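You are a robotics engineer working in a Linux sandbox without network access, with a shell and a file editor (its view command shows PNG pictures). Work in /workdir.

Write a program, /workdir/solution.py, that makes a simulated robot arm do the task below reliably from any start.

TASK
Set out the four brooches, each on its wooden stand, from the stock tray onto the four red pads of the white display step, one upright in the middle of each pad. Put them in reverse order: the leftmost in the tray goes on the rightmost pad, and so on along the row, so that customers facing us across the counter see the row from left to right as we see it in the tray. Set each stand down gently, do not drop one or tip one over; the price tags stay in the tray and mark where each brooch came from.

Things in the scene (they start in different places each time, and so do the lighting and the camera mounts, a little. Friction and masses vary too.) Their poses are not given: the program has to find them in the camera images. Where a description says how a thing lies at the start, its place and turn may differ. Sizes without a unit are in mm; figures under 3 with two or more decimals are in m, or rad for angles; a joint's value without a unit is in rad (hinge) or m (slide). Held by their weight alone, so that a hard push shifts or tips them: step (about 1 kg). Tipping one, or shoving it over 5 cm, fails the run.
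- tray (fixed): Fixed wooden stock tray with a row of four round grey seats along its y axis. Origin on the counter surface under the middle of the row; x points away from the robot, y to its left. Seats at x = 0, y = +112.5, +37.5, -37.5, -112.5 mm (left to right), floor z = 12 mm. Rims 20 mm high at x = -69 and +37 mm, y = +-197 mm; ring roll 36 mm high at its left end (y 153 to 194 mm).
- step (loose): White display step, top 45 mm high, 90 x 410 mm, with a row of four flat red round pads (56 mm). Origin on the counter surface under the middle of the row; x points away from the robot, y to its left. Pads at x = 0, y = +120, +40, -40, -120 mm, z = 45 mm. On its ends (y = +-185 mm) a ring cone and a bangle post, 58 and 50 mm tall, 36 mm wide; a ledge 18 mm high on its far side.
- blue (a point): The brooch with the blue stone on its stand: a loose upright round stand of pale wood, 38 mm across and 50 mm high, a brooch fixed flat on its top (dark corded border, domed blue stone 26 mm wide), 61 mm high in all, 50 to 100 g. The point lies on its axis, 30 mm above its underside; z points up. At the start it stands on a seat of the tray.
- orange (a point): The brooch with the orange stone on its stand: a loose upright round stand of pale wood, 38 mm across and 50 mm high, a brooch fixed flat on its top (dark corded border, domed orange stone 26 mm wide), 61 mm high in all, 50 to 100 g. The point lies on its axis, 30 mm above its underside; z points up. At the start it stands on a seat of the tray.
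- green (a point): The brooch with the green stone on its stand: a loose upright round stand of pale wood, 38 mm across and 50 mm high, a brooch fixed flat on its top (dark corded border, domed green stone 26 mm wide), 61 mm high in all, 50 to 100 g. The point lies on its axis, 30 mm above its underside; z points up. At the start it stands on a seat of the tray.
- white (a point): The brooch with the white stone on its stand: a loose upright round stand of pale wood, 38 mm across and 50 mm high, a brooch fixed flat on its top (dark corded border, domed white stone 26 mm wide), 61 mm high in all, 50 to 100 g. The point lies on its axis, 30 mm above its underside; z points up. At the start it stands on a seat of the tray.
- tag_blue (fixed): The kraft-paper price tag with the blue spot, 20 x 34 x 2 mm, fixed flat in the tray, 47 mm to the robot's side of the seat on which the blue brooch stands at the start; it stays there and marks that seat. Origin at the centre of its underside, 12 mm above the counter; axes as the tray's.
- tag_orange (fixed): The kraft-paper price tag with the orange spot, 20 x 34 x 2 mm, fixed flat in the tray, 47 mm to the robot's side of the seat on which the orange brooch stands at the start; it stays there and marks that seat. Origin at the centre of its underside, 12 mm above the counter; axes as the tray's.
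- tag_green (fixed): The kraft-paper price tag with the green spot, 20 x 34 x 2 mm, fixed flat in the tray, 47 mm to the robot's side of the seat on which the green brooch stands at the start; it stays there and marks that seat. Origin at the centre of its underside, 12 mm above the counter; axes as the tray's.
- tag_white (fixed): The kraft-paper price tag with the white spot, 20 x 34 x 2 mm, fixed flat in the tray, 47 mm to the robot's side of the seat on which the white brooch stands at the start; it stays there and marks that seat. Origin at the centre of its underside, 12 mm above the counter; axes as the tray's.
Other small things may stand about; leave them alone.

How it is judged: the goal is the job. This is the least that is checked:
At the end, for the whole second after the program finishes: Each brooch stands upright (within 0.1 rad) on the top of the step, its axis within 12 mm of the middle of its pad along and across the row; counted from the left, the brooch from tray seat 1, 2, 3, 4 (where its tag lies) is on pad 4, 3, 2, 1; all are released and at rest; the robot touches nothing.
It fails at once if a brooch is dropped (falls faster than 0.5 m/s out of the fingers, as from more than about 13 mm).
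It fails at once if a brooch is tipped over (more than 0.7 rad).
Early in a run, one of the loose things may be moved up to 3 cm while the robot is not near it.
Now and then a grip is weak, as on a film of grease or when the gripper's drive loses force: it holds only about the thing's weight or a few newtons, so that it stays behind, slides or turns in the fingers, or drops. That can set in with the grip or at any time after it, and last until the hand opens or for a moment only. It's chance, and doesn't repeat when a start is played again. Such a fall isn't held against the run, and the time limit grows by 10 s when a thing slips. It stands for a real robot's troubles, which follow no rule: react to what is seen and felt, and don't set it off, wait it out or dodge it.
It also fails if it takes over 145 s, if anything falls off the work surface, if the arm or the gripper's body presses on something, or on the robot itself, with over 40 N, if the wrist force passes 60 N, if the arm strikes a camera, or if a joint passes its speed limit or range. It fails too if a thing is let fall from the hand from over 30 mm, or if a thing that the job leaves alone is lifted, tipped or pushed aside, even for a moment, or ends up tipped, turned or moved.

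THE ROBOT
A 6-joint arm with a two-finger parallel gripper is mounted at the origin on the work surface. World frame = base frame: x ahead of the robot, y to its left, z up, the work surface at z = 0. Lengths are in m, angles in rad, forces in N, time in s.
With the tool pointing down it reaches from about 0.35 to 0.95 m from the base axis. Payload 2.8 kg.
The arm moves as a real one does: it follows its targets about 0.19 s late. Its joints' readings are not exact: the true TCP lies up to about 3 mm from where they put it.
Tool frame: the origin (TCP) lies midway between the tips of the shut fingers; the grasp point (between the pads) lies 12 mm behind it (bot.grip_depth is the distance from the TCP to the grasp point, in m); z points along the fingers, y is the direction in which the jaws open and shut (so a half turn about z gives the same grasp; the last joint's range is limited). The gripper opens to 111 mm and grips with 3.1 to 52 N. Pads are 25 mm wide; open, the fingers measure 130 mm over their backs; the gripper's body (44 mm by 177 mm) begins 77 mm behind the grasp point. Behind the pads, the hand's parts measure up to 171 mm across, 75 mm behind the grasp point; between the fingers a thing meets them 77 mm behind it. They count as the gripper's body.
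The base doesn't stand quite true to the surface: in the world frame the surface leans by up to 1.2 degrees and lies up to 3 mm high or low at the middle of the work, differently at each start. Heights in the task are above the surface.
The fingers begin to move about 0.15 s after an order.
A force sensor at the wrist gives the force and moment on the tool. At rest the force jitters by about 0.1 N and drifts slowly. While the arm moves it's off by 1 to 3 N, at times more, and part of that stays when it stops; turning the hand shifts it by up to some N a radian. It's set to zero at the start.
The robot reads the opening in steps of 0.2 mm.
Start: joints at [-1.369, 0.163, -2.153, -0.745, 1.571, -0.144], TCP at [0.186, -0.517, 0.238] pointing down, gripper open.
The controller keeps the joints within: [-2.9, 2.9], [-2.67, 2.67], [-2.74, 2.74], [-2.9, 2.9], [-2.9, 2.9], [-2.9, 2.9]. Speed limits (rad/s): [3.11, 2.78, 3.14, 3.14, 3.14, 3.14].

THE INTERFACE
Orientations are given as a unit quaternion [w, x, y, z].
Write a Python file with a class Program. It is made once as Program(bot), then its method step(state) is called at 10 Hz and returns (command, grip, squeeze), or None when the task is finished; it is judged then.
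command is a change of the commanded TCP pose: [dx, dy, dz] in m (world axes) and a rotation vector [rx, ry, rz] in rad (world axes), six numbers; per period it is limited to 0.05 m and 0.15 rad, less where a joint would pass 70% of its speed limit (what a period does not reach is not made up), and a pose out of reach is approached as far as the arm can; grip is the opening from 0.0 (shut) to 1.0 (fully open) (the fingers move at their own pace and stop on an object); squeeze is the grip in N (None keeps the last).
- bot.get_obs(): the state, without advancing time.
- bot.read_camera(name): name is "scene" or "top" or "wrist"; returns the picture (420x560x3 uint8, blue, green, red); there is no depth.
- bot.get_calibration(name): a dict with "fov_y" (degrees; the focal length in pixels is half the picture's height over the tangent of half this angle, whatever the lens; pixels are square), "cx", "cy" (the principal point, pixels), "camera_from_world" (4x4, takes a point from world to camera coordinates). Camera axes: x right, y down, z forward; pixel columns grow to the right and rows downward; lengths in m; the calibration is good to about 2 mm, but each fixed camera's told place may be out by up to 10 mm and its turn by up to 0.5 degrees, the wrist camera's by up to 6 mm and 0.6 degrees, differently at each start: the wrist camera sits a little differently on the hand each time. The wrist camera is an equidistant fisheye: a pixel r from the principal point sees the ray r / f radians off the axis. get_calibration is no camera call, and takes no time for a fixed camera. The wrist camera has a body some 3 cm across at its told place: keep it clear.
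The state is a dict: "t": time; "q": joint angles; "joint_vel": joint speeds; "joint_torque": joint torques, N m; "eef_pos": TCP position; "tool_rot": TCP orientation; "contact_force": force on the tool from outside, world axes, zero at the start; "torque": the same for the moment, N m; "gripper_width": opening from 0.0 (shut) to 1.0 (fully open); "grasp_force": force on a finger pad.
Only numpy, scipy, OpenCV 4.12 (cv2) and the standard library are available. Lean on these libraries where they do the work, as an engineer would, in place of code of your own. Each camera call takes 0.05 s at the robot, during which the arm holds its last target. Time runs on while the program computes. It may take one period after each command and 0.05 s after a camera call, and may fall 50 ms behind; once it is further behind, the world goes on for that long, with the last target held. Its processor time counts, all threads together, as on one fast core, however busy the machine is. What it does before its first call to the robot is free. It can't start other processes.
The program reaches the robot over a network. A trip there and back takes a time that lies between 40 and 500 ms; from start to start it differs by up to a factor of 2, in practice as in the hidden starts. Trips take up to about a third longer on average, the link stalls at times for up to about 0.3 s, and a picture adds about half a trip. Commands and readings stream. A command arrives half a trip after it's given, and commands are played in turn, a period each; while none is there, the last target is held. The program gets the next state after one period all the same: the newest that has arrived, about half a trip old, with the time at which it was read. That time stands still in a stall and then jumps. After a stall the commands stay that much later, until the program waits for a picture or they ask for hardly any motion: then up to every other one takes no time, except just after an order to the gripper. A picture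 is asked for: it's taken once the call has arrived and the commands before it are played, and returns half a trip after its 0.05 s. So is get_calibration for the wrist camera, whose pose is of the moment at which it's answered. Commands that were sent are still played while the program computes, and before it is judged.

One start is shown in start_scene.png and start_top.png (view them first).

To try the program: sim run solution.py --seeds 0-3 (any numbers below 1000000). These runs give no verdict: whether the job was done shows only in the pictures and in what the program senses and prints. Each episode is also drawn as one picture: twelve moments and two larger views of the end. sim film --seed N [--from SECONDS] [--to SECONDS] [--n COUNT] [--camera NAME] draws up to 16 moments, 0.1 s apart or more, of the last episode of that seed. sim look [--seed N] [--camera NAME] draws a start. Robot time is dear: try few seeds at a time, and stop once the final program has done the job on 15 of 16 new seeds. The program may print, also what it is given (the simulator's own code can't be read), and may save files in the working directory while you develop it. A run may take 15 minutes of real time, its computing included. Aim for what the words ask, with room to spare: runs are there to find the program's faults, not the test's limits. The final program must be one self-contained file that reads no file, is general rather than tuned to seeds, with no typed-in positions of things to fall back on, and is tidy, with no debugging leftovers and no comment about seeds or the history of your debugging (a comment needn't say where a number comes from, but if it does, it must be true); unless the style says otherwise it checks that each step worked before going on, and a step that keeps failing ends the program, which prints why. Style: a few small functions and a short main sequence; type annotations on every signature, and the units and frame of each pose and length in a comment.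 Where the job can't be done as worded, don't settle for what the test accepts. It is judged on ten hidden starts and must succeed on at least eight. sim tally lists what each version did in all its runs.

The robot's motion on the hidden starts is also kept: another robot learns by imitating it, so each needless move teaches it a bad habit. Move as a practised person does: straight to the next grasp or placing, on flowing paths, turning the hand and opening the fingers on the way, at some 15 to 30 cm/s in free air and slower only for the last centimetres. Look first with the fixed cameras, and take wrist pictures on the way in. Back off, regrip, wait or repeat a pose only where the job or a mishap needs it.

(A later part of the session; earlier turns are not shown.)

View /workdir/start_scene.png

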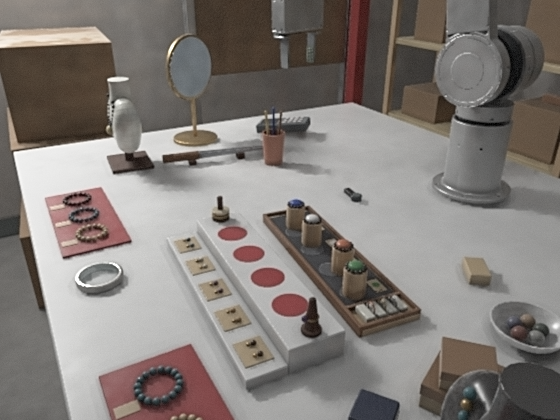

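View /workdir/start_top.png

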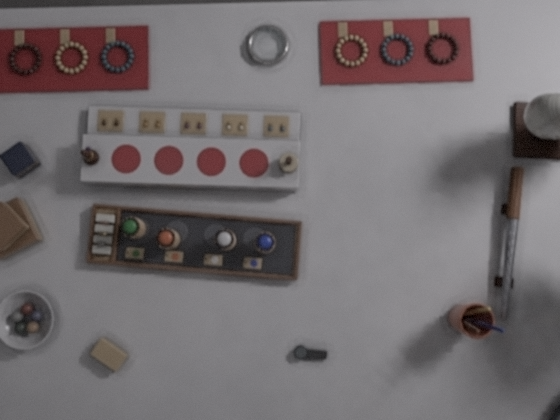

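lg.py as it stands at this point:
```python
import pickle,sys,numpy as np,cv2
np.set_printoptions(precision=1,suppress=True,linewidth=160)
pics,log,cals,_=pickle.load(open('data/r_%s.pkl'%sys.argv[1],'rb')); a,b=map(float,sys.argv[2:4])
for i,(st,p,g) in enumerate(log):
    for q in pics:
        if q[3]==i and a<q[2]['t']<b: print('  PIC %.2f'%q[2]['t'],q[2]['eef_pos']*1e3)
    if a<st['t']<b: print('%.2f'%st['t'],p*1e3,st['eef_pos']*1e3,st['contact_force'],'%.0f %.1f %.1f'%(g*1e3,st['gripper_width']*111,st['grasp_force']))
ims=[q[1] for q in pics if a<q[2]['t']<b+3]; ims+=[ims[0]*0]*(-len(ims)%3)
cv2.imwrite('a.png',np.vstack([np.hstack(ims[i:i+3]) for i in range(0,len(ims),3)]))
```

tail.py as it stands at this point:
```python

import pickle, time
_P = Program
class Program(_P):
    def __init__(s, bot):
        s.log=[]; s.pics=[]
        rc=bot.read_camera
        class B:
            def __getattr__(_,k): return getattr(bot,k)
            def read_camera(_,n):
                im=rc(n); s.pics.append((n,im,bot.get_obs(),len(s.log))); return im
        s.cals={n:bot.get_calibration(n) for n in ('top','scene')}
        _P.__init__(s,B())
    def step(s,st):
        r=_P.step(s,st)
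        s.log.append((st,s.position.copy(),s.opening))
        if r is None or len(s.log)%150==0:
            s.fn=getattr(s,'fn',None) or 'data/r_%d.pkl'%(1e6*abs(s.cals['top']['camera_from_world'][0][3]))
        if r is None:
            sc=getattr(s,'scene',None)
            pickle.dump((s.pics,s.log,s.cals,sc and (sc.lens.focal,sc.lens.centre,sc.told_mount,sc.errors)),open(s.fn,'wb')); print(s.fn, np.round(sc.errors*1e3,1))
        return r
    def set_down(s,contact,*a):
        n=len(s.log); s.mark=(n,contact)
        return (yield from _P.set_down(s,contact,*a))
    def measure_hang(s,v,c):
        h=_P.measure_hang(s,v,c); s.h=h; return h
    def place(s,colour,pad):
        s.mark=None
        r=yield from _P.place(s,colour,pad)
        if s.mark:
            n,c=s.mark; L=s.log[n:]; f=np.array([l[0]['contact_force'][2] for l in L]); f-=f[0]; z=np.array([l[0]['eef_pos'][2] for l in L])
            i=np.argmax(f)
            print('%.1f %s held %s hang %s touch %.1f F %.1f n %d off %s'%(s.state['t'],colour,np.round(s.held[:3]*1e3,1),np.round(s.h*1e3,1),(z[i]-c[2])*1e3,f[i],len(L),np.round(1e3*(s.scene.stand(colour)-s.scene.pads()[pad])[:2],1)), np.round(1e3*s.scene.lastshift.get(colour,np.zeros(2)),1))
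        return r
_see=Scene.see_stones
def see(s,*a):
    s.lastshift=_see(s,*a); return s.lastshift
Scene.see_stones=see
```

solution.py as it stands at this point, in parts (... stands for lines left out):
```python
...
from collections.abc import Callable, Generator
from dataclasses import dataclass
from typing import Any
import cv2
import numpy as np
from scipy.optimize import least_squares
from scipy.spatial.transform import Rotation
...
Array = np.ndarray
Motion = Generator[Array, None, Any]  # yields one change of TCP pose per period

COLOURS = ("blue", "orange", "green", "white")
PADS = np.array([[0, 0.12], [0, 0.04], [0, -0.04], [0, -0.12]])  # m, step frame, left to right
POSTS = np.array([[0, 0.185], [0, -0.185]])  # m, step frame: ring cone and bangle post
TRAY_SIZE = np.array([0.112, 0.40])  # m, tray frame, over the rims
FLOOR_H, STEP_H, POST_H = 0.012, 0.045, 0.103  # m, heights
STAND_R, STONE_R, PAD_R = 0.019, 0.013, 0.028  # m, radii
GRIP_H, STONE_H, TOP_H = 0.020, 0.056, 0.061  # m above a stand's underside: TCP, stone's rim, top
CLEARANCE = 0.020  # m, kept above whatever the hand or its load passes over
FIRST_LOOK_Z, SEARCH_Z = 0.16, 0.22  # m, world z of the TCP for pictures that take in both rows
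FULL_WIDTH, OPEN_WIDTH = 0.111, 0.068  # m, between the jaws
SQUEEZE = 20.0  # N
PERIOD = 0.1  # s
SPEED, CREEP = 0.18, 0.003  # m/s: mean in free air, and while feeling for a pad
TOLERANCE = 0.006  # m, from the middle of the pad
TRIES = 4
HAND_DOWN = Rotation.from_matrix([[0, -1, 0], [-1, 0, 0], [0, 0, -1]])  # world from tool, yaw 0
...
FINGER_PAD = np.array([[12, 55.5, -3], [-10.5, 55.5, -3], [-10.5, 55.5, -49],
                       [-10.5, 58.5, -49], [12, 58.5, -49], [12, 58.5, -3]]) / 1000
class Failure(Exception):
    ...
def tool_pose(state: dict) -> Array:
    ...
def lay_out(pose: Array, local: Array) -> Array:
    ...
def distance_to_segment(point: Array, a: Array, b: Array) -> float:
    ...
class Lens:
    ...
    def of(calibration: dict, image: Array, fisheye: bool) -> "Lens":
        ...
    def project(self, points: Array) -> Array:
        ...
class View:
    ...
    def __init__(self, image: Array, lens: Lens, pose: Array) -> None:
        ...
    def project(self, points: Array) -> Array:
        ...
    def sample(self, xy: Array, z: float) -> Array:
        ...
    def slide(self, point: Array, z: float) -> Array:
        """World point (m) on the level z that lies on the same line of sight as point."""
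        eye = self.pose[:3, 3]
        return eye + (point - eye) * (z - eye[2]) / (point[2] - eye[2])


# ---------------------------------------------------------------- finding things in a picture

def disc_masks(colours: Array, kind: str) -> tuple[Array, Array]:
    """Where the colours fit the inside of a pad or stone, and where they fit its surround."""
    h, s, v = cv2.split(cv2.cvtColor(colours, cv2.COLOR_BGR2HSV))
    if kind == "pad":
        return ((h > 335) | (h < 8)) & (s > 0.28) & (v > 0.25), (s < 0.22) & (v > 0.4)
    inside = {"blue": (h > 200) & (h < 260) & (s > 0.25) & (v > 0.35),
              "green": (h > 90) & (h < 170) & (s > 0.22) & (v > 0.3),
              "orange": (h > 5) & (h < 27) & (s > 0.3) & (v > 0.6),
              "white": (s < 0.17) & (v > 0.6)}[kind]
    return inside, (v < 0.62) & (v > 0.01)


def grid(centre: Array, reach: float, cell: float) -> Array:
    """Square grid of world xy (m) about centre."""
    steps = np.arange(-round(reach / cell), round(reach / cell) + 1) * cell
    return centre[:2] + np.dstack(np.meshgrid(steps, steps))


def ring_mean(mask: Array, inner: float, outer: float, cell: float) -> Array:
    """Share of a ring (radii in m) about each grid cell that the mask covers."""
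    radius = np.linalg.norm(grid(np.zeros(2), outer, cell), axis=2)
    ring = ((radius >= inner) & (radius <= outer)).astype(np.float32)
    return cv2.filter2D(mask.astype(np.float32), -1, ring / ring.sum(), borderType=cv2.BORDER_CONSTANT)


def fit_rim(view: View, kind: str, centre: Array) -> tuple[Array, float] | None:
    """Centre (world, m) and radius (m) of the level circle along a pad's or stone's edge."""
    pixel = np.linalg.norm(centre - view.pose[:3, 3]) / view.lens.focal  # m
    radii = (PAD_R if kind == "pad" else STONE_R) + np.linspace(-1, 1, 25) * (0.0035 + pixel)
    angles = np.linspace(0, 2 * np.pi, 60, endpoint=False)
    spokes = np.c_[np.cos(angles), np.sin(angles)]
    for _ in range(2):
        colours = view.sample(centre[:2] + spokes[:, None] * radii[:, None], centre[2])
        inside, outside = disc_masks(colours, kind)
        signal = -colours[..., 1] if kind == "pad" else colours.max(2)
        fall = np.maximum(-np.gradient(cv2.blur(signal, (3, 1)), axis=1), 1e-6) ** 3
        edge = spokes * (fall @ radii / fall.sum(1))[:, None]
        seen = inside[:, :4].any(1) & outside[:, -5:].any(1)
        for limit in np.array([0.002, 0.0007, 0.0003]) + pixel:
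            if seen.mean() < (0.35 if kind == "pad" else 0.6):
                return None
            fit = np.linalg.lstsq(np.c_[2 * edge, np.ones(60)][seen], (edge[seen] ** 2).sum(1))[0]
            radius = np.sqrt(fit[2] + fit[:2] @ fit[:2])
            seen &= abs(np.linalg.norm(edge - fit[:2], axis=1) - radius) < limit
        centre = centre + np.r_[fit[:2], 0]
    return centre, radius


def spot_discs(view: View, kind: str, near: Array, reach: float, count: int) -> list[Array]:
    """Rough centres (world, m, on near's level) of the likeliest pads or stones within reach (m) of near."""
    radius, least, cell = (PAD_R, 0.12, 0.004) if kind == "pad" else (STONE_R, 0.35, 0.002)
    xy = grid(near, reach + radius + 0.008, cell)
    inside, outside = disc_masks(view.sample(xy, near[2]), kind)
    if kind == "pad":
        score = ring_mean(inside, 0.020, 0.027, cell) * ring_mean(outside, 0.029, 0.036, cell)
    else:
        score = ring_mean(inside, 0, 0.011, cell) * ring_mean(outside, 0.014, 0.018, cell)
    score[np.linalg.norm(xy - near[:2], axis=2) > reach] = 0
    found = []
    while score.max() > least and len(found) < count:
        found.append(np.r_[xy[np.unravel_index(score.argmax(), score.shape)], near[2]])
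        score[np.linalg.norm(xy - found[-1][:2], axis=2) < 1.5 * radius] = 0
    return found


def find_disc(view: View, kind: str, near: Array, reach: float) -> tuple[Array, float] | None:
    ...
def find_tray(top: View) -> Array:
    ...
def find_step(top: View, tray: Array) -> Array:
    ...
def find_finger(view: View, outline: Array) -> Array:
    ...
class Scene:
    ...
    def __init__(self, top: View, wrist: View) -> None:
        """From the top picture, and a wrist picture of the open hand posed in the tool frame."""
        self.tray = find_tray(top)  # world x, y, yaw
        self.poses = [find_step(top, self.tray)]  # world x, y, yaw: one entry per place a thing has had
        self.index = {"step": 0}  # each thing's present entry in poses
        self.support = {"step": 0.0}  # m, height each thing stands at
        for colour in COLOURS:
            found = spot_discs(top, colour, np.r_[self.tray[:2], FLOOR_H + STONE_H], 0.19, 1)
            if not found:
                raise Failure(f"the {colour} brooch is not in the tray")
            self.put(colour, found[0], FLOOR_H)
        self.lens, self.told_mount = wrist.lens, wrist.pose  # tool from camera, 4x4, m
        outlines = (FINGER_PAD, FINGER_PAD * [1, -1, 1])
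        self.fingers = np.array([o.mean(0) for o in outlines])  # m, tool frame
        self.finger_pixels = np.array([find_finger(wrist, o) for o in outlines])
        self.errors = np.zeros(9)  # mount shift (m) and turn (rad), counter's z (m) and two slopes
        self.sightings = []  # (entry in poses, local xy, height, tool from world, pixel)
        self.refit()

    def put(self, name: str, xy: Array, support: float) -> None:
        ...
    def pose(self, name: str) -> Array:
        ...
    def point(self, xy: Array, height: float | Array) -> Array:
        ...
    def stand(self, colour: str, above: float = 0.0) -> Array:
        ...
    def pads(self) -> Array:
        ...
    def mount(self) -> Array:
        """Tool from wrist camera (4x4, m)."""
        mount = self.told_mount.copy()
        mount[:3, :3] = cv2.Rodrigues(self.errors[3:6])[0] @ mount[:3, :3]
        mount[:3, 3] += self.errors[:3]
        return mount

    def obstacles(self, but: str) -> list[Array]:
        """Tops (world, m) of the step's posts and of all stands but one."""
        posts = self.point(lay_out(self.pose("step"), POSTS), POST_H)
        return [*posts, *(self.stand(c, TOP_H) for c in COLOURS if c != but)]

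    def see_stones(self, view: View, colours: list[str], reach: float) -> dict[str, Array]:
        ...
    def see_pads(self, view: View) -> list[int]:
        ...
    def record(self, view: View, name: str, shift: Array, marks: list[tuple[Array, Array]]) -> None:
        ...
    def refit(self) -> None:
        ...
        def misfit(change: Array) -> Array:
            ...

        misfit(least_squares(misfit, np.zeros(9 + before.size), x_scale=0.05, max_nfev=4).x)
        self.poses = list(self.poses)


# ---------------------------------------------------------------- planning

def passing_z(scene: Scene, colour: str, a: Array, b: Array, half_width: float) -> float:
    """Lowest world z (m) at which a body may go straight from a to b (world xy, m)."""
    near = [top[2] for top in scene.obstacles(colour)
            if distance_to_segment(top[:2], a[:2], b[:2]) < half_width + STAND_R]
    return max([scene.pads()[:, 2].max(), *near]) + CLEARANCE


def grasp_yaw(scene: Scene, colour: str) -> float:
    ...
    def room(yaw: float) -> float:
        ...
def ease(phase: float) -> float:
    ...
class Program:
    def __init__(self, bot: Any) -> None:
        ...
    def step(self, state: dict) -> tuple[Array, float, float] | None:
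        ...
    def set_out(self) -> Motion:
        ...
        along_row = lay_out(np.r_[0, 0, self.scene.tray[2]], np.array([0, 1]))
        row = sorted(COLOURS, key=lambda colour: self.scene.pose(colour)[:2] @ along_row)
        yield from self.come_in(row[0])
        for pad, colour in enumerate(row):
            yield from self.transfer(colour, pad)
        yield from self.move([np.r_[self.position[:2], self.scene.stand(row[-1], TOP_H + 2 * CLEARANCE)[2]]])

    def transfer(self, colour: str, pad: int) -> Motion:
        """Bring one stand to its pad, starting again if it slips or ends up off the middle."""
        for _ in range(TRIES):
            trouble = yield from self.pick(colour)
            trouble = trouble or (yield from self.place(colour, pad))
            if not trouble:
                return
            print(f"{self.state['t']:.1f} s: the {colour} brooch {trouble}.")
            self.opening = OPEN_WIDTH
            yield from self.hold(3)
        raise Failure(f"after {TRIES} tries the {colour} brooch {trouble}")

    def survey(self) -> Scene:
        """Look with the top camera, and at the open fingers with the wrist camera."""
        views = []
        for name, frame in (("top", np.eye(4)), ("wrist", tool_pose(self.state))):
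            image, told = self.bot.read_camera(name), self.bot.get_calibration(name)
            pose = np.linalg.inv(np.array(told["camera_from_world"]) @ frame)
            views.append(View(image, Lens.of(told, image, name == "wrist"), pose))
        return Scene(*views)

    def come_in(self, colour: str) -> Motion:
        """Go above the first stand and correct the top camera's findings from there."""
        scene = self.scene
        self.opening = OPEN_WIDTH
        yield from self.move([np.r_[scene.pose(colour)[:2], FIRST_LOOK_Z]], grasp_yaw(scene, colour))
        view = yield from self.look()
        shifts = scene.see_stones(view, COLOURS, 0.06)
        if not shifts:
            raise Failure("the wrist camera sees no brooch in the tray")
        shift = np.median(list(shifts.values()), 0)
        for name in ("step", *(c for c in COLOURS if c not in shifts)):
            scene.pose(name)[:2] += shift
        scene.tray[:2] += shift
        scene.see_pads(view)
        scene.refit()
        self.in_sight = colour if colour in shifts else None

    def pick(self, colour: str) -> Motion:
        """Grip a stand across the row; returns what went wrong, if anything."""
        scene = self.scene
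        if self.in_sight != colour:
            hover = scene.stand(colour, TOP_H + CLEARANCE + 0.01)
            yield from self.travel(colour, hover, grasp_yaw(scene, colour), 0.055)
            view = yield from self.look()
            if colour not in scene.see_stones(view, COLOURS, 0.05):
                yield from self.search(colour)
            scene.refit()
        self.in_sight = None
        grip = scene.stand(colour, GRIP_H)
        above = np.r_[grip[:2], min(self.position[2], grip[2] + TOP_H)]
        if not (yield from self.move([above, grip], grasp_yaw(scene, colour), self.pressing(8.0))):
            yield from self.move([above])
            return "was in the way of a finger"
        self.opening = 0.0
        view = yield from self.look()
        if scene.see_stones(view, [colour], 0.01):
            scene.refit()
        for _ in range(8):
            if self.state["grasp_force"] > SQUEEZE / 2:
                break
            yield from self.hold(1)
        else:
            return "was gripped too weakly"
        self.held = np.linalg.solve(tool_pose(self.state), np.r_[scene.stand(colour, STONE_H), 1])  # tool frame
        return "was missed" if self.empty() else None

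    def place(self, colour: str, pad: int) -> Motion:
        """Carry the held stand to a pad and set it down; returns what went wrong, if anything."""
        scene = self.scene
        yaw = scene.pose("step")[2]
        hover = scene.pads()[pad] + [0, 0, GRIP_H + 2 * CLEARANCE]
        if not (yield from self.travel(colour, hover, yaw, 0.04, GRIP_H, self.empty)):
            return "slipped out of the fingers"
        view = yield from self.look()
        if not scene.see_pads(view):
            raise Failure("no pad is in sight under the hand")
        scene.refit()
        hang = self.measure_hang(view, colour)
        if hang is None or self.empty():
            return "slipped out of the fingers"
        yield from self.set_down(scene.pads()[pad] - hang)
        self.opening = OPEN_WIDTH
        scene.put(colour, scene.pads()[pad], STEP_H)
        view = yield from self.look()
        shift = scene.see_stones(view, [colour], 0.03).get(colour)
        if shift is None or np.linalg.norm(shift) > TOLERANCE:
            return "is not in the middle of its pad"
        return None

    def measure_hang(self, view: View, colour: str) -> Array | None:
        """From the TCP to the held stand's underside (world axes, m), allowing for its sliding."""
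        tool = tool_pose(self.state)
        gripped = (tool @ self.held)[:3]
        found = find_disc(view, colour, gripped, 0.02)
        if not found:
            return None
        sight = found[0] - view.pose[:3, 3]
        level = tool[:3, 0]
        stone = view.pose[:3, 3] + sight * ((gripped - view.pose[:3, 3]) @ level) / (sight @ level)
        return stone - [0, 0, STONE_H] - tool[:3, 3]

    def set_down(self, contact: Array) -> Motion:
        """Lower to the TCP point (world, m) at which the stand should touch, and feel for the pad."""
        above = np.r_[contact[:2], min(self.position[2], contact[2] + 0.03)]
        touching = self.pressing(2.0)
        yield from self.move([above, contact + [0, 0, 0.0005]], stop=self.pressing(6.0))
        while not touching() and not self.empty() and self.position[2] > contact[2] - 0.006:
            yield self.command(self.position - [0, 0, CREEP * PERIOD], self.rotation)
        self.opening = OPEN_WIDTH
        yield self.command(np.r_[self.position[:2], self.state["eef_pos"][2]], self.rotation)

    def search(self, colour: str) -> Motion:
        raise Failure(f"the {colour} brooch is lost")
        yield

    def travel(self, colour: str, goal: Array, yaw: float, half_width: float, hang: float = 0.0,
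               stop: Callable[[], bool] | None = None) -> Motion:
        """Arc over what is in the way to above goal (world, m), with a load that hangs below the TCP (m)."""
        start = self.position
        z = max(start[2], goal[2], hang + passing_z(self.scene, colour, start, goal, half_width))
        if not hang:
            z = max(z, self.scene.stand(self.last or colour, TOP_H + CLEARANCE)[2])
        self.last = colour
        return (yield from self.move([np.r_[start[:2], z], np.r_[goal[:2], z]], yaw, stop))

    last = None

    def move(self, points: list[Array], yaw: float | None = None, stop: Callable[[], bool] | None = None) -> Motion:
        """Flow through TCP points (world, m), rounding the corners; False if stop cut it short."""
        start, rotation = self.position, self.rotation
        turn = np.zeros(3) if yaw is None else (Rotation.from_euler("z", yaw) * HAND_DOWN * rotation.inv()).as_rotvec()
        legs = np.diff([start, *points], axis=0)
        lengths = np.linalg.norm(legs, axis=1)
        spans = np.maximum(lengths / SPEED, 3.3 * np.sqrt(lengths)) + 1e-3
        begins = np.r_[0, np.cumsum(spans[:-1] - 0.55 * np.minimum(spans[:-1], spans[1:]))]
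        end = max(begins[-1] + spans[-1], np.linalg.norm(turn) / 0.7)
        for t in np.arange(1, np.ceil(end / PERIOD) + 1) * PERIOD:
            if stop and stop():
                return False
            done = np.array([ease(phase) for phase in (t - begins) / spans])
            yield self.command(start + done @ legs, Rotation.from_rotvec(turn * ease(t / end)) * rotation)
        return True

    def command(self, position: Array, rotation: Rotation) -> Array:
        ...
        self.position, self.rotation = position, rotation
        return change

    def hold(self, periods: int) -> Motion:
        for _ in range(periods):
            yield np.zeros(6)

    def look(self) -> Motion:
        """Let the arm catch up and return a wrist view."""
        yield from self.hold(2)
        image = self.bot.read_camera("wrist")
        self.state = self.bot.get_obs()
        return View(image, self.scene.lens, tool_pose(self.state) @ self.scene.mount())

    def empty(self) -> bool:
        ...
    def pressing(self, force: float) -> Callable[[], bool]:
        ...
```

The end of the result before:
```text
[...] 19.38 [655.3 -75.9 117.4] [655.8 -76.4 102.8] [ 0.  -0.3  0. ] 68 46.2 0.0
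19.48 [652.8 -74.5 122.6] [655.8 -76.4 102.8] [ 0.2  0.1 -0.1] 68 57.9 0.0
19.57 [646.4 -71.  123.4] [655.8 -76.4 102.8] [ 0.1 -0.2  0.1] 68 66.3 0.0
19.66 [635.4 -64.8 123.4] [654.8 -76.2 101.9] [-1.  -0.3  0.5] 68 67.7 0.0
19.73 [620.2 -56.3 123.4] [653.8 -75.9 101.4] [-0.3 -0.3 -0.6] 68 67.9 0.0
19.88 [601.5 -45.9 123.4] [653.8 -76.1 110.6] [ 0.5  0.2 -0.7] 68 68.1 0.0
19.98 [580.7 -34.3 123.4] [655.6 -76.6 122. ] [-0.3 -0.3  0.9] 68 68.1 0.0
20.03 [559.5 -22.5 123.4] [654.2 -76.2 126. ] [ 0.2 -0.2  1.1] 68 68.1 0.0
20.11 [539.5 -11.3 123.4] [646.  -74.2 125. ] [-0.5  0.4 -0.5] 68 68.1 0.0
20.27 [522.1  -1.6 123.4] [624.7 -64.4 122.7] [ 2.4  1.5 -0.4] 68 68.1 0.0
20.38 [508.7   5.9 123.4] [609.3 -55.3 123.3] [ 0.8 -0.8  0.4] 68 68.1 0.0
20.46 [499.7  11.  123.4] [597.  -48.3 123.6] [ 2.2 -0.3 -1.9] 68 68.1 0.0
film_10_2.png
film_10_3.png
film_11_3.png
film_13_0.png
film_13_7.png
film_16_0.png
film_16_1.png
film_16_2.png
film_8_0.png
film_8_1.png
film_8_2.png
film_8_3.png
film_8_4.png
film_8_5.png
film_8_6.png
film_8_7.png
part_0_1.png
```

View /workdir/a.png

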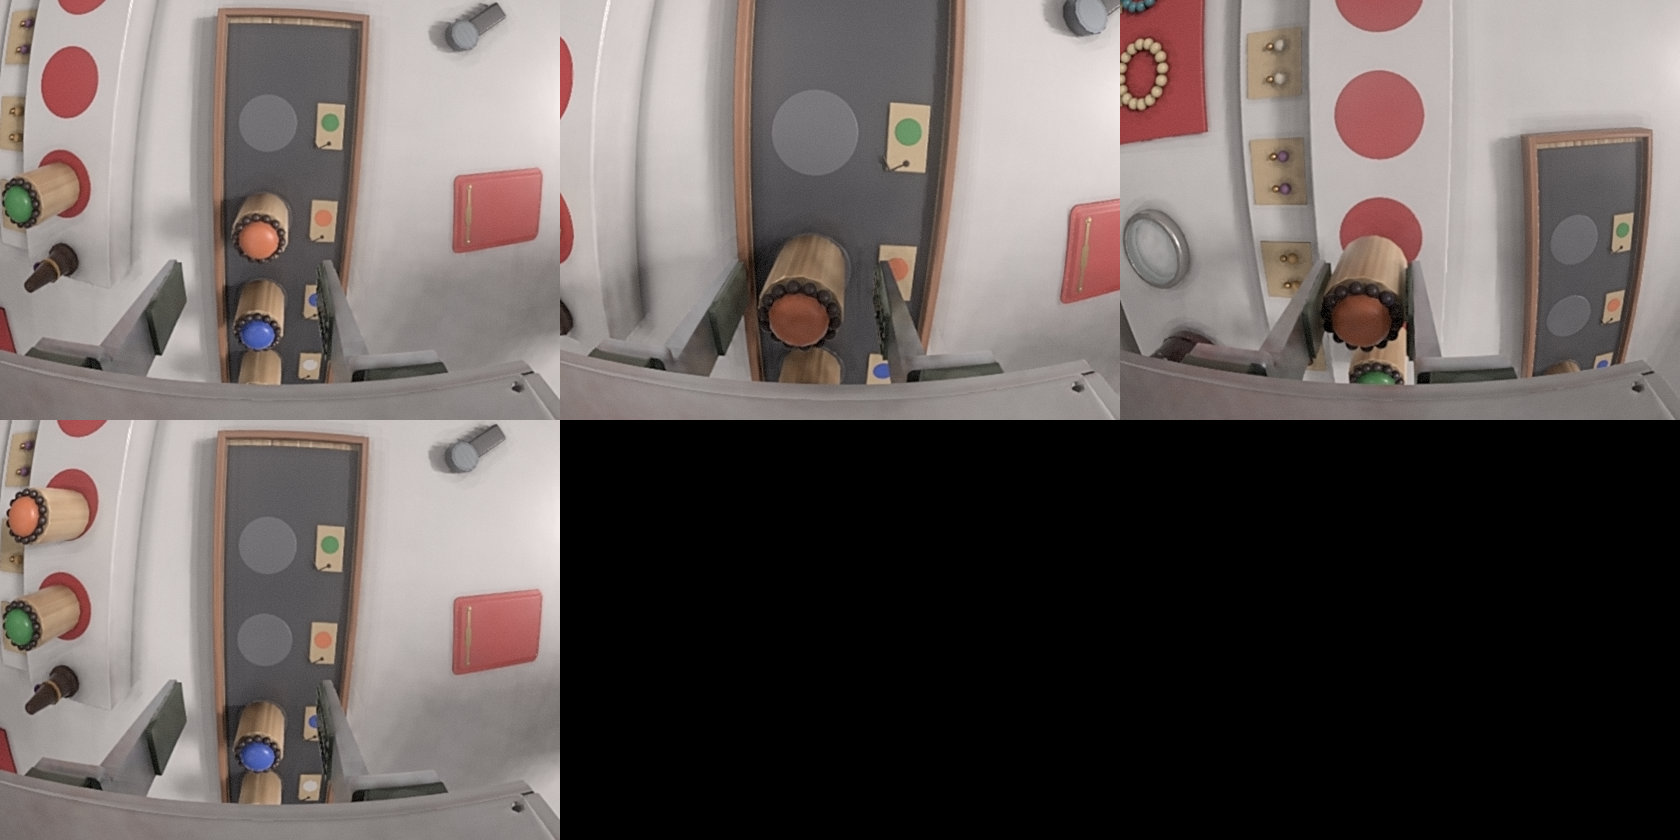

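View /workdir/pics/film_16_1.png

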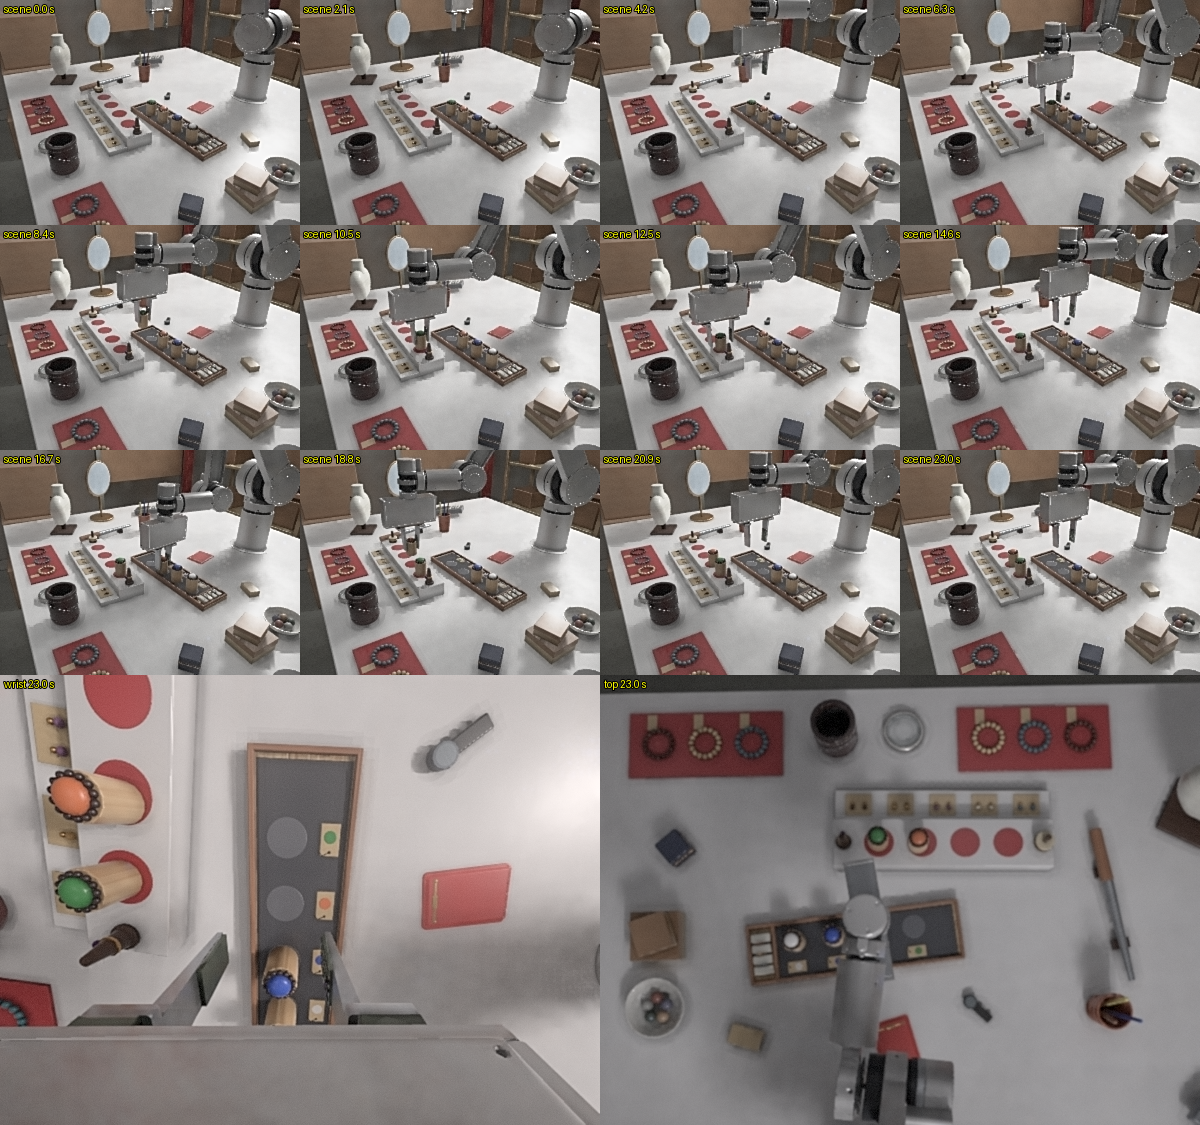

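```bash
cd /workdir; python3 - <<'E'
s=open('solution.py').read()
def between(a,b,new):
    global s
    i=s.index(a); j=s.index(b,i); s=s[:i]+new+s[j:]
def rep(a,b):
    global s
    assert a in s,a; s=s.replace(a,b)
between('def disc_masks','def grid','''def tinted(colours: Array, kind: str) -> Array:
    """Where BGR colours are those of a pad or of a stone, in light or in shade."""
    h, s, v = cv2.split(cv2.cvtColor(colours, cv2.COLOR_BGR2HSV))
    return (v > 0.18) & {"pad": ((h > 335) | (h < 8)) & (s > 0.28),
                         "blue": (h > 200) & (h < 260) & (s > 0.25),
                         "green": (h > 90) & (h < 170) & (s > 0.22),
                         "orange": (h > 5) & (h < 26) & (s > 0.3),
                         "white": (s < 0.2) & (v > 0.3)}[kind]


''')
rep('''        inside, outside = disc_masks(colours, kind)
        signal = -colours[..., 1] if kind == "pad" else colours.max(2)
''','''        if kind == "pad":
            signal = -colours[..., 1]
            framed = tinted(colours, "white")[:, -5:].any(1)
        else:
            signal = colours.max(2)
            framed = signal[:, -10:].min(1) < 0.7 * signal[:, :5].mean(1)
''')
rep("seen = inside[:, :4].any(1) & outside[:, -5:].any(1)","seen = tinted(colours, kind)[:, :4].any(1) & framed & (colours.max(2).min(1) > 0)")
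between("    inside, outside = disc_masks(view.sample","    score[np.linalg.norm(xy - near",'''    colours = view.sample(xy, near[2])
    inside = tinted(colours, kind)
    if kind == "pad":
        score = ring_mean(inside, 0.020, 0.027, cell) * ring_mean(tinted(colours, "white"), 0.029, 0.036, cell)
    else:
        value = colours.max(2)
        border = ring_mean(value, 0.014, 0.018, cell) / (ring_mean(value, 0, 0.011, cell) + 0.01)
        score = ring_mean(inside, 0, 0.011, cell) * (1 - border)
''')
rep("(STONE_R, 0.35, 0.002)","(STONE_R, 0.2, 0.002)")
rep("def ring_mean(mask:","def ring_mean(values:");rep("Share of a ring (radii in m) about each grid cell that the mask covers.","Mean of the values over a ring (radii in m) about each grid cell.");rep("filter2D(mask.astype","filter2D(values.astype")
open('solution.py','w').write(s)
E
cat > t2.py <<'E'
import pickle,glob,sys
s=open('solution.py').read()
s=s.replace("        centre = centre + np.r_[fit[:2], 0]\n","        centre = centre + np.r_[fit[:2], 0]\n    SC[1]=seen.mean()\n").replace("        found.append(np.r_[xy[np.unr","        SC[2].append(round(float(score.max()),2))\n        found.append(np.r_[xy[np.unr")+"\nSC=[0,0,[]]\n"
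exec(s)
for f in sorted(glob.glob('data/d_*')):
    d=pickle.load(open(f,'rb')); v=View(d['top'],Lens.of(d['top_cal'],d['top'],False),np.linalg.inv(d['top_cal']['camera_from_world'])); t=find_tray(v)
    for c in COLOURS:
        SC[2]=[]; spot_discs(v,c,np.r_[t[:2],.068],.19,2); print(c,SC[2],end=' ')
    print()
for f in sys.argv[1:]:
    pics,log,cals,(fo,ce,M,err)=pickle.load(open('data/r_%s.pkl'%f,'rb'))
    for n,im,st,_ in pics[2:]:
        v=View(im,Lens(fo,ce,True),tool_pose(st)@M); p=st['eef_pos'].copy(); p[2]=min(p[2]+.035,.068) if p[0]<.57 else p[2]+.035
        o='%.1f '%st['t']
        for c in COLOURS:
            SC[2]=[]; r=find_disc(v,c,p,.05)
            if r or SC[2]: o+='%s %s %s |'%(c,SC[2],r and '%.2f r%.1f'%(SC[1],r[1]*1e3))
        print(o)
E
python3 t2.py 6629 31312
```

```text
blue [0.5] orange [0.5] green [0.39] white [0.59, 0.45] 
blue [0.51] orange [0.51, 0.23] green [0.49] white [0.58, 0.49] 
blue [0.48] orange [0.48, 0.2] green [0.38] white [0.63, 0.47] 
blue [0.5] orange [0.49, 0.21] green [0.42] white [0.59, 0.47] 
blue [0.48] orange [0.52] green [0.38] white [0.58, 0.46] 
blue [0.42] orange [0.44] green [0.29] white [0.56, 0.42] 
blue [0.54] orange [0.51, 0.24] green [0.45] white [0.59, 0.49] 
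blue [0.47] orange [0.54, 0.21] green [0.49] white [0.62, 0.47] 
5.0 green [0.43] 0.85 r12.7 |
6.9 green [0.43] 0.90 r13.1 |white [0.27] None |
9.5 green [0.32] 0.77 r13.0 |white [0.41, 0.34] None |
11.9 green [0.33] 0.87 r13.0 |white [0.33, 0.3] 0.50 r13.9 |
14.3 orange [0.6] 0.98 r12.9 |
16.2 orange [0.61] 1.00 r13.4 |white [0.25] None |
18.9 orange [0.54] 0.87 r13.3 |white [0.24, 0.23] None |
21.6 
4.9 orange [0.63] 1.00 r13.0 |
6.9 orange [0.66] 0.98 r13.6 |white [0.24, 0.2] None |
10.2 orange [0.63] 0.95 r13.4 |white [0.26] None |
12.2 orange [0.63] 0.95 r13.6 |white [0.3] None |
15.0 blue [0.62] 1.00 r13.0 |white [0.22] None |
16.8 blue [0.61] 0.95 r13.7 |white [0.3] None |
19.5 blue [0.61] 0.90 r13.2 |white [0.32] None |
22.5 blue [0.6] 0.93 r13.3 |white [0.27] None |
25.0 white [0.63, 0.31] 1.00 r13.3 |
26.8 white [0.64, 0.3] 0.98 r13.9 |
29.7 white [0.66, 0.31] 0.92 r13.4 |
33.4 white [0.63, 0.28] 0.93 r14.0 |
35.8 green [0.54] 0.98 r13.2 |white [0.2] None |
37.6 green [0.49] 0.90 r13.8 |white [0.23] None |
40.2 green [0.51] 1.00 r13.1 |white [0.2] None |
42.1 green [0.51] 0.90 r13.7 |white [0.24] None |
45.0 green [0.5] 0.87 r13.2 |white [0.31, 0.21] None |
47.8 green [0.54] 0.92 r13.2 |white [0.29] None |
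```

```bash
cd /workdir; cat > ed.py <<'E'
s=open('solution.py').read()
def between(a,b,new):
    global s
    i=s.index(a); j=s.index(b,i); s=s[:i]+new+s[j:]
def rep(a,b):
    global s
    assert a in s,a; s=s.replace(a,b)
def save(): open('solution.py','w').write(s)
E
cat ed.py - > e1.py <<'E'
rep('''        value = colours.max(2)
        border = ring_mean(value, 0.014, 0.018, cell) / (ring_mean(value, 0, 0.011, cell) + 0.01)
        score = ring_mean(inside, 0, 0.011, cell) * (1 - border)
''','''        light = colours.max(2) ** 2
        border = ring_mean(light, 0.014, 0.018, cell) / (ring_mean(light, 0, 0.011, cell) + 0.001)
        score = ring_mean(inside, 0, 0.011, cell) ** 2 * np.minimum(1 - border, 0.75)
''')
rep("np.minimum(1 - border, 0.75)","(1 - border)")
rep('''            if seen.mean() < (0.35 if kind == "pad" else 0.6):
                return None
            fit =''','''            fit =''')
rep("radius = np.sqrt(fit[2] + fit[:2] @ fit[:2])","radius = np.sqrt(abs(fit[2] + fit[:2] @ fit[:2]))")
rep('''        centre = centre + np.r_[fit[:2], 0]
    return centre, radius
''','''        centre = centre + np.r_[fit[:2], 0]
    return (centre, radius) if seen.mean() > (0.35 if kind == "pad" else 0.62) else None
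''')
rep('''        for colour in COLOURS:
            found = spot_discs(top, colour, np.r_[self.tray[:2], FLOOR_H + STONE_H], 0.19, 1)''','''        floor = lay_out(self.tray, np.array([0, -0.025]))  # world xy, middle of the part beside the ring roll
        for colour in COLOURS:
            found = spot_discs(top, colour, np.r_[floor, FLOOR_H + STONE_H], 0.172, 1)''')
rep('''    def obstacles(''','''    def height_at(self, xy: Array) -> float:
        """Height (m) of what a stand would rest on at world xy (m)."""
        step_x, step_y = lay_out(np.r_[0, 0, -self.pose("step")[2]], xy[:2] - self.pose("step")[:2])
        in_tray = lay_out(np.r_[0, 0, -self.tray[2]], xy[:2] - self.tray[:2])
        if abs(step_y) < STEP_SIZE[1] / 2 and -STEP_SIZE[0] / 2 < step_x < STEP_SIZE[0] / 2 + LEDGE_WIDTH:
            return STEP_H if step_x < STEP_SIZE[0] / 2 else LEDGE_H
        return FLOOR_H if all(abs(in_tray) < TRAY_SIZE / 2) else 0.0

    def obstacles(''')
rep("FLOOR_H, STEP_H, POST_H = 0.012, 0.045, 0.103","STEP_SIZE, LEDGE_WIDTH = np.array([0.09, 0.41]), 0.06  # m, step frame\nFLOOR_H, LEDGE_H, STEP_H, POST_H = 0.012, 0.018, 0.045, 0.103")
between("    def transfer(","    def survey(",'''    def transfer(self, colour: str, pad: int) -> Motion:
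        """Bring one stand to its pad, starting again if it slips or ends up off the middle."""
        for _ in range(TRIES):
            trouble = yield from self.pick(colour)
            trouble = trouble or (yield from self.place(colour, pad))
            if not trouble:
                return
            print(f"{self.state['t']:.1f} s: the {colour} brooch {trouble}.")
            self.opening = OPEN_WIDTH
            yield from self.hold(2)
        raise Failure(f"after {TRIES} tries the {colour} brooch {trouble}")

''')
between("    def pick(","    def move(",'''    def pick(self, colour: str) -> Motion:
        """Grip a stand across the row; returns what went wrong, if anything."""
        scene = self.scene
        if self.in_sight != colour and not (yield from self.approach(colour)):
            yield from self.search(colour)
        self.in_sight = None
        grip = scene.stand(colour, GRIP_H)
        if not (yield from self.lower(grip, grasp_yaw(scene, colour), 0.8)):
            return "was in the way of a finger"
        yield from self.hold(1)
        self.opening = 0.0
        view = yield from self.look(2)
        if scene.see_stones(view, [colour], 0.01):
            scene.refit()
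        for _ in range(8):
            if self.state["grasp_force"] > SQUEEZE / 2:
                break
            yield from self.hold(1)
        else:
            return "was gripped too weakly"
        self.held = np.linalg.solve(tool_pose(self.state), np.r_[scene.stand(colour, STONE_H), 1])  # tool frame
        return "was missed" if self.empty() else None

    def approach(self, colour: str) -> Motion:
        """Go above where a stand should be and look; returns whether it is there."""
        scene = self.scene
        start, goal = self.position, scene.stand(colour, TOP_H + CLEARANCE)
        z = max(start[2], goal[2], passing_z(scene, None, start, goal, 0.055))
        yield from self.move([np.r_[start[:2], z], np.r_[goal[:2], z]], grasp_yaw(scene, colour))
        view = yield from self.look(3)
        there = colour in scene.see_stones(view, COLOURS, 0.045)
        scene.refit()
        return there

    def search(self, colour: str) -> Motion:
        """Look from higher up for a stand that has fallen, and go above it."""
        scene = self.scene
        yield from self.move([np.r_[self.position[:2], SEARCH_Z]])
        view = yield from self.look(3)
        for height in (FLOOR_H, STEP_H):
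            if rim := find_disc(view, colour, scene.point(self.position, height + STONE_H), 0.25):
                support = scene.height_at(rim[0])
                scene.put(colour, view.slide(rim[0], rim[0][2] + support - height), support)
                if (yield from self.approach(colour)):
                    return
        self.bot.read_camera("scene")
        self.bot.read_camera("top")
        raise Failure(f"the {colour} brooch is not standing anywhere in sight")

    def place(self, colour: str, pad: int) -> Motion:
        """Carry the held stand to a pad and set it down; returns what went wrong, if anything."""
        scene = self.scene
        start, goal = self.position, scene.pads()[pad]
        z = GRIP_H + max(goal[2] + 1.5 * CLEARANCE, passing_z(scene, colour, start, goal, 0.04))
        yaw = scene.pose("step")[2]
        if (yield from self.move([np.r_[start[:2], z], np.r_[goal[:2], z]], yaw, self.empty)):
            view = yield from self.look(3)
            if scene.see_pads(view):
                scene.refit()
        if self.empty():
            here = self.state["eef_pos"]
            scene.put(colour, here, scene.height_at(here))
            return "slipped out of the fingers"
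        yield from self.set_down(scene.pads()[pad] - self.measure_hang(view, colour))
        scene.put(colour, scene.pads()[pad], STEP_H)
        view = yield from self.look(2)
        shift = scene.see_stones(view, [colour], 0.03).get(colour)
        if shift is None or np.linalg.norm(shift) > TOLERANCE:
            return "is not in the middle of its pad"
        return None

    def measure_hang(self, view: View, colour: str) -> Array:
        """From the TCP to the held stand's underside (world axes, m), allowing for its sliding."""
        tool, eye = tool_pose(self.state), view.pose[:3, 3]
        stone = (tool @ self.held)[:3]
        if rim := find_disc(view, colour, stone, 0.02):
            sight = rim[0] - eye
            stone = eye + sight * ((stone - eye) @ tool[:3, 0]) / (sight @ tool[:3, 0])
        return stone - [0, 0, STONE_H] - tool[:3, 3]

    def set_down(self, contact: Array) -> Motion:
        """Lower to the TCP point (world, m) at which the stand should touch, feel for the pad and let go."""
        touching = self.pressing(1.5)
        yield from self.lower(contact + [0, 0, 0.001], None, 1.0)
        while not touching() and not self.empty() and self.position[2] > contact[2] - 0.006:
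            yield self.command(self.position - [0, 0, CREEP * PERIOD], self.rotation)
        self.opening = OPEN_WIDTH
        yield self.command(np.r_[self.position[:2], self.state["eef_pos"][2]], self.rotation)

    def lower(self, goal: Array, yaw: float | None, landing: float) -> Motion:
        """Go down to a TCP point (world, m), the last part taking landing (s); False if blocked."""
        above = np.r_[goal[:2], min(self.position[2], goal[2] + 0.025)]
        return (yield from self.move([above, goal], yaw, self.pressing(7.0), landing))

''')
rep("stop: Callable[[], bool] | None = None) -> Motion:\n        \"\"\"Flow","stop: Callable[[], bool] | None = None,\n             landing: float = 0.0) -> Motion:\n        \"\"\"Flow")
rep("        begins = np.r_","        spans[-1] = max(spans[-1], landing)\n        begins = np.r_")
rep("0.55 * np.minimum(spans[:-1], spans[1:])","(0.75 if landing else 0.55) * np.minimum(spans[:-1], spans[1:])")
rep("def look(self) ->","def look(self, settle: int) ->");rep("yield from self.hold(2)\n        image","yield from self.hold(settle)\n        image");rep("self.look()","self.look(3)")
rep("def passing_z(scene: Scene, colour: str,","def passing_z(scene: Scene, colour: str | None,");rep("but: str)","but: str | None)")
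save()
E
python3 e1.py;  python3 t2.py 6629 31312; sed -i 's/ off %s/ off/; s/,np.round(1e3\*(s.scene.stand(colour)-s.scene.pads()\[pad\])\[:2\],1))/)/' tail.py
python3 - <<'E'
s=open('tail.py').read()
s=s.replace("        s.mark=None\n        r=yield from _P.place(s,colour,pad)\n","""        s.mark=None; n0=len(s.log)
        r=yield from _P.place(s,colour,pad)
        w=[l[0] for l in s.log[n0:] if l[2]==0 and l[0]['grasp_force']<15]
        if w: print('   WEAK from %.1f (grip at %.1f) n=%d'%(w[0]['t'],s.log[n0][0]['t'],len(w)),np.round(w[0]['eef_pos']*1e3),round(w[0]['grasp_force'],1))
""")
open('tail.py','w').write(s)
E
cat solution.py tail.py > dev.py; sim run dev.py --seeds 1,3-9
```

```text
blue [0.74] orange [0.74] green [0.61] white [0.82, 0.66] 
blue [0.75] orange [0.74] green [0.72] white [0.81, 0.7] 
blue [0.72] orange [0.71] green [0.58] white [0.85, 0.65] 
blue [0.73] orange [0.72] green [0.61] white [0.81, 0.67] 
blue [0.72] orange [0.76] green [0.54] white [0.81, 0.66] 
blue [0.65] orange [0.66] green [0.37] white [0.79, 0.6] 
blue [0.77] orange [0.75] green [0.68] white [0.82, 0.7] 
blue [0.71] orange [0.77] green [0.72] white [0.84, 0.67] 
5.0 green [0.63] 0.85 r12.7 |white [0.2] None |
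6.9 green [0.61] 0.90 r13.1 |white [0.32, 0.26] None |
9.5 green [0.29] 0.77 r13.0 |white [0.57, 0.45] None |
11.9 green [0.32] 0.87 r13.0 |white [0.5, 0.43] None |
14.3 orange [0.83] 0.98 r12.9 |
16.2 orange [0.83] 1.00 r13.4 |white [0.3, 0.22] None |
18.9 orange [0.67] 0.87 r13.3 |white [0.35, 0.32] None |
21.6 
4.9 orange [0.85] 1.00 r13.0 |white [0.26, 0.21] None |
6.9 orange [0.87] 0.98 r13.6 |white [0.24, 0.23] None |
10.2 orange [0.82] 0.95 r13.4 |white [0.38, 0.23] None |
12.2 orange [0.83] 0.95 r13.6 |white [0.39, 0.28] None |
15.0 blue [0.84] 1.00 r13.0 |white [0.26, 0.23] None |
16.8 blue [0.83] 0.95 r13.7 |white [0.37, 0.22] None |
19.5 blue [0.82] 0.90 r13.2 |white [0.44, 0.28] None |
22.5 blue [0.8] 0.93 r13.3 |white [0.41, 0.28] None |
25.0 white [0.84, 0.35] 1.00 r13.3 |
26.8 white [0.84, 0.35] 0.98 r13.9 |
29.7 white [0.85, 0.41] 0.92 r13.4 |
33.4 white [0.83, 0.41] 0.93 r14.0 |
35.8 green [0.77] 0.98 r13.2 |white [0.25, 0.22] None |
37.6 green [0.68] 0.90 r13.8 |white [0.33, 0.27] None |
40.2 green [0.73] 1.00 r13.1 |white [0.24, 0.21] None |
42.1 green [0.72] 0.90 r13.7 |white [0.35, 0.27] None |
45.0 green [0.68] 0.87 r13.2 |white [0.44, 0.35] None |
47.8 green [0.73] 0.92 r13.2 |white [0.43, 0.3] None |
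seed 1: ran (48.82 s, 0.21 s of it while the program computed)
  peaks (forces smoothed over 0.04 s; joint_speed as a share of its limit): {'wrist_N': 11.83, 'joint_speed': 0.27}
  printed:
    13.0 green held [ -0.6   0.3 -35.9] hang [  1.3   0.6 -19. ] touch -0.5 F 8.7 n 26 off [ 0.5 -0.2]
    23.2 orange held [ -0.6  -0.6 -35.3] hang [  1.    0.7 -19.6] touch -0.7 F 8.7 n 27 off [ 0.4 -1.1]
    34.3 blue held [  0.2  -0.4 -35.3] hang [  0.9  -0.1 -20. ] touch -0.3 F 8.7 n 27 off [ 0.5 -1. ]
       WEAK from 38.9 (grip at 38.9) n=1 [476. 163.  34.] 0.0
    46.2 white held [  0.1  -0.3 -35.2] hang [  1.   -0.  -20.4] touch 0.1 F 6.8 n 25 off [ 0.7 -0.7]
    All four brooches are set out.
    data/r_6629.pkl [  1.9   3.8   1.8  -0.3  -1.9   1.   -0.6 -12.3   2. ]
seed 3: ran (43.95 s, 0.14 s of it while the program computed)
  peaks (forces smoothed over 0.04 s; joint_speed as a share of its limit): {'wrist_N': 13.47, 'joint_speed': 0.28}
  printed:
    11.9 white held [ -0.9   0.9 -33.7] hang [ -0.2   1.  -22. ] touch 3.4 F 7.6 n 18 off [1.4 1.8]
    21.8 orange held [ -1.1  -0.7 -35.1] hang [ -0.2   1.2 -20.6] touch 2.1 F 10.7 n 20 off [0.6 0.6]
    31.3 green held [ -0.5  -0.3 -35.2] hang [ -0.2   0.5 -20.6] touch 1.8 F 10.4 n 21 off [ 0.7 -0.2]
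    41.4 blue held [ -0.1  -0.7 -35.3] hang [ -0.2   0.2 -21. ] touch 1.3 F 10.0 n 22 off [1.  0.1]
    All four brooches are set out.
    data/r_26077.pkl [-0.5 -0.5  2.7 -4.4 -2.6  1.8 -1.6  9.6  8.8]
seed 4: ran (50.9 s, 0.13 s of it while the program computed)
  peaks (forces smoothed over 0.04 s; joint_speed as a share of its limit): {'wrist_N': 10.11, 'joint_speed': 0.32}
  printed:
       WEAK from 6.3 (grip at 6.0) n=6 [ 449. -228.   33.] 2.1
    6.9 s: the blue brooch slipped out of the fingers.
    16.8 blue held [ -0.4  -0.4 -36.6] hang [  0.8   0.3 -20.1] touch -1.4 F 8.4 n 30 off [ 0.5 -1.4]
    27.2 green held [ -0.1  -0.3 -35.2] hang [  0.8   0.  -20.3] touch -0.8 F 8.5 n 27 off [ 0.5 -1.1]
    37.3 orange held [ -0.3  -0.8 -35.4] hang [  0.6   0.3 -20.1] touch -0.4 F 6.7 n 25 off [ 0.7 -0.8]
    48.2 white held [ -0.3  -0.3 -34.9] hang [  0.7   0.3 -20.7] touch -1.0 F 6.6 n 28 off [ 0.5 -1.2]
    All four brooches are set out.
    data/r_20605.pkl [ -1.6   0.   -2.7  -1.5  -3.4   4.6   2.5 -12.4  -4.6]
seed 5: ran (47.68 s, 0.16 s of it while the program computed)
  peaks (forces smoothed over 0.04 s; joint_speed as a share of its limit): {'wrist_N': 13.85, 'joint_speed': 0.3}
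  printed:
    12.5 blue held [ -1.4   1.5 -34.9] hang [  0.5   1.4 -19.9] touch 2.2 F 5.5 n 19 off [0.5 0.6]
    22.2 orange held [ -0.6  -0.8 -35.4] hang [  0.4   0.6 -20. ] touch 0.1 F 8.9 n 25 off [ 0.1 -0.8]
    33.1 white held [ -0.3  -0.7 -35.5] hang [  0.4   0.3 -20.4] touch -0.6 F 9.6 n 28 off [-0.  -1.2]
    45.0 green held [ -0.3  -0.4 -35.3] hang [  0.3   0.4 -20.6] touch -0.9 F 8.2 n 29 off [ 0.2 -1.3]
    All four brooches are set out.
    data/r_23843.pkl [-4.2 -1.5 -1.4  0.9 -5.1 -2.6 -0.8 -0.1 15.8]
seed 6: ran (49.48 s, 0.1 s of it while the program computed)
  peaks (forces smoothed over 0.04 s; joint_speed as a share of its limit): {'wrist_N': 12.62, 'joint_speed': 0.31}
  printed:
    13.3 green held [  0.3   1.2 -37.8] hang [  0.8  -0.3 -17.9] touch -0.2 F 9.7 n 28 off [ 0.6 -1. ]
    24.9 blue held [ -0.7  -1.  -35.3] hang [  0.7   0.7 -20.6] touch -1.2 F 6.2 n 30 off [ 0.4 -0.9]
    35.6 white held [ -0.6  -0.7 -35.5] hang [  0.6   0.6 -20. ] touch -1.3 F 7.4 n 29 off [ 0.8 -1. ]
    46.9 orange held [ -0.3  -0.3 -35.3] hang [  0.6   0.3 -20.4] touch -1.9 F 7.1 n 31 off [ 0.8 -1.8]
    All four brooches are set out.
    data/r_48377.pkl [ -0.   -1.2   4.4  -0.3  -2.1   4.4   2.9 -11.    0.1]
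seed 7: ran (51.83 s, 0.15 s of it while the program computed)
  peaks (forces smoothed over 0.04 s; joint_speed as a share of its limit): {'wrist_N': 13.51, 'joint_speed': 0.31}
  printed:
       WEAK from 8.1 (grip at 7.9) n=8 [506.   5.  35.] 4.9
    8.9 s: the white brooch slipped out of the fingers.
    18.0 white held [ -0.3  -1.2 -36. ] hang [  0.4   0.4 -20.1] touch 2.5 F 5.6 n 18 off [0.4 1.4]
    27.3 green held [ -0.6  -0.5 -35.5] hang [  0.4   0.7 -19.6] touch 2.3 F 1.7 n 18 off [0.4 1.5]
    37.5 orange held [ -0.2  -1.1 -35.7] hang [  0.5   0.3 -19.8] touch -0.1 F 9.8 n 26 off [ 0.6 -0.5]
    49.2 blue held [  0.1  -1.3 -35.6] hang [  0.6  -0.  -20.1] touch -0.8 F 7.9 n 29 off [ 0.3 -1.3]
    All four brooches are set out.
    data/r_30171.pkl [-0.3  1.4  1.5 -2.4  1.   4.   3.5  5.3 12.2]
seed 8: ran (50.87 s, 0.12 s of it while the program computed)
  peaks (forces smoothed over 0.04 s; joint_speed as a share of its limit): {'wrist_N': 18.36, 'joint_speed': 0.3}
  printed:
       WEAK from 10.8 (grip at 7.7) n=1 [675.  60.  94.] 6.7
    12.8 blue held [ -0.9   0.9 -35.4] hang [  1.    0.9 -19.6] touch 3.5 F 14.6 n 19 off [ 0.5 -1. ]
    23.9 white held [ -0.2  -0.3 -35.4] hang [  1.    0.2 -20.2] touch -1.0 F 9.1 n 29 off [ 0.1 -1.7]
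    35.4 green held [ -0.   -0.6 -35.3] hang [  0.9   0.  -20.7] touch -1.1 F 9.7 n 30 off [ 0.7 -1.4]
    48.2 orange held [ -0.2  -0.6 -35.3] hang [  0.9   0.2 -20.8] touch -0.9 F 6.9 n 29 off [ 0.4 -1.4]
    All four brooches are set out.
    data/r_59087.pkl [ 1.3  2.4  1.9  6.4 -3.4 -5.1 -0.7 -5.1 -1. ]
seed 9: ran (46.28 s, 0.17 s of it while the program computed)
  peaks (forces smoothed over 0.04 s; joint_speed as a share of its limit): {'wrist_N': 11.11, 'joint_speed': 0.28}
  printed:
       WEAK from 9.6 (grip at 6.9) n=1 [639. 204. 117.] 9.7
    12.5 blue held [ -0.3   0.6 -37.6] hang [  0.2   0.4 -18.7] touch 2.8 F 7.6 n 18 off [1.  1.3]
    23.1 white held [ -2.   -0.7 -35.5] hang [  0.4   2.1 -19.6] touch 0.2 F 7.7 n 24 off [ 0.8 -0.2]
    33.2 orange held [ -0.7  -0.7 -35.3] hang [  0.4   0.8 -20.5] touch -0.8 F 7.8 n 27 off [ 0.8 -0.9]
    43.7 green held [ -0.2  -0.6 -35.3] hang [  0.4   0.3 -20.5] touch 0.1 F 7.8 n 25 off [ 0.9 -0.5]
    All four brooches are set out.
    data/r_11968.pkl [  0.9  -1.8   2.9   4.  -11.1   0.5  -0.7 -14.9  -4.8]
seed 1 drawn, picture: /workdir/pics/film_24_1.png
seed 3 drawn, picture: /workdir/pics/film_24_3.png
seed 4 drawn, picture: /workdir/pics/film_24_4.png
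seed 5 drawn, picture: /workdir/pics/film_24_5.png
seed 6 drawn, picture: /workdir/pics/film_24_6.png
seed 7 drawn, picture: /workdir/pics/film_24_7.png
seed 8 drawn, picture: /workdir/pics/film_24_8.png
seed 9 drawn, picture: /workdir/pics/film_24_9.png
8 run
```

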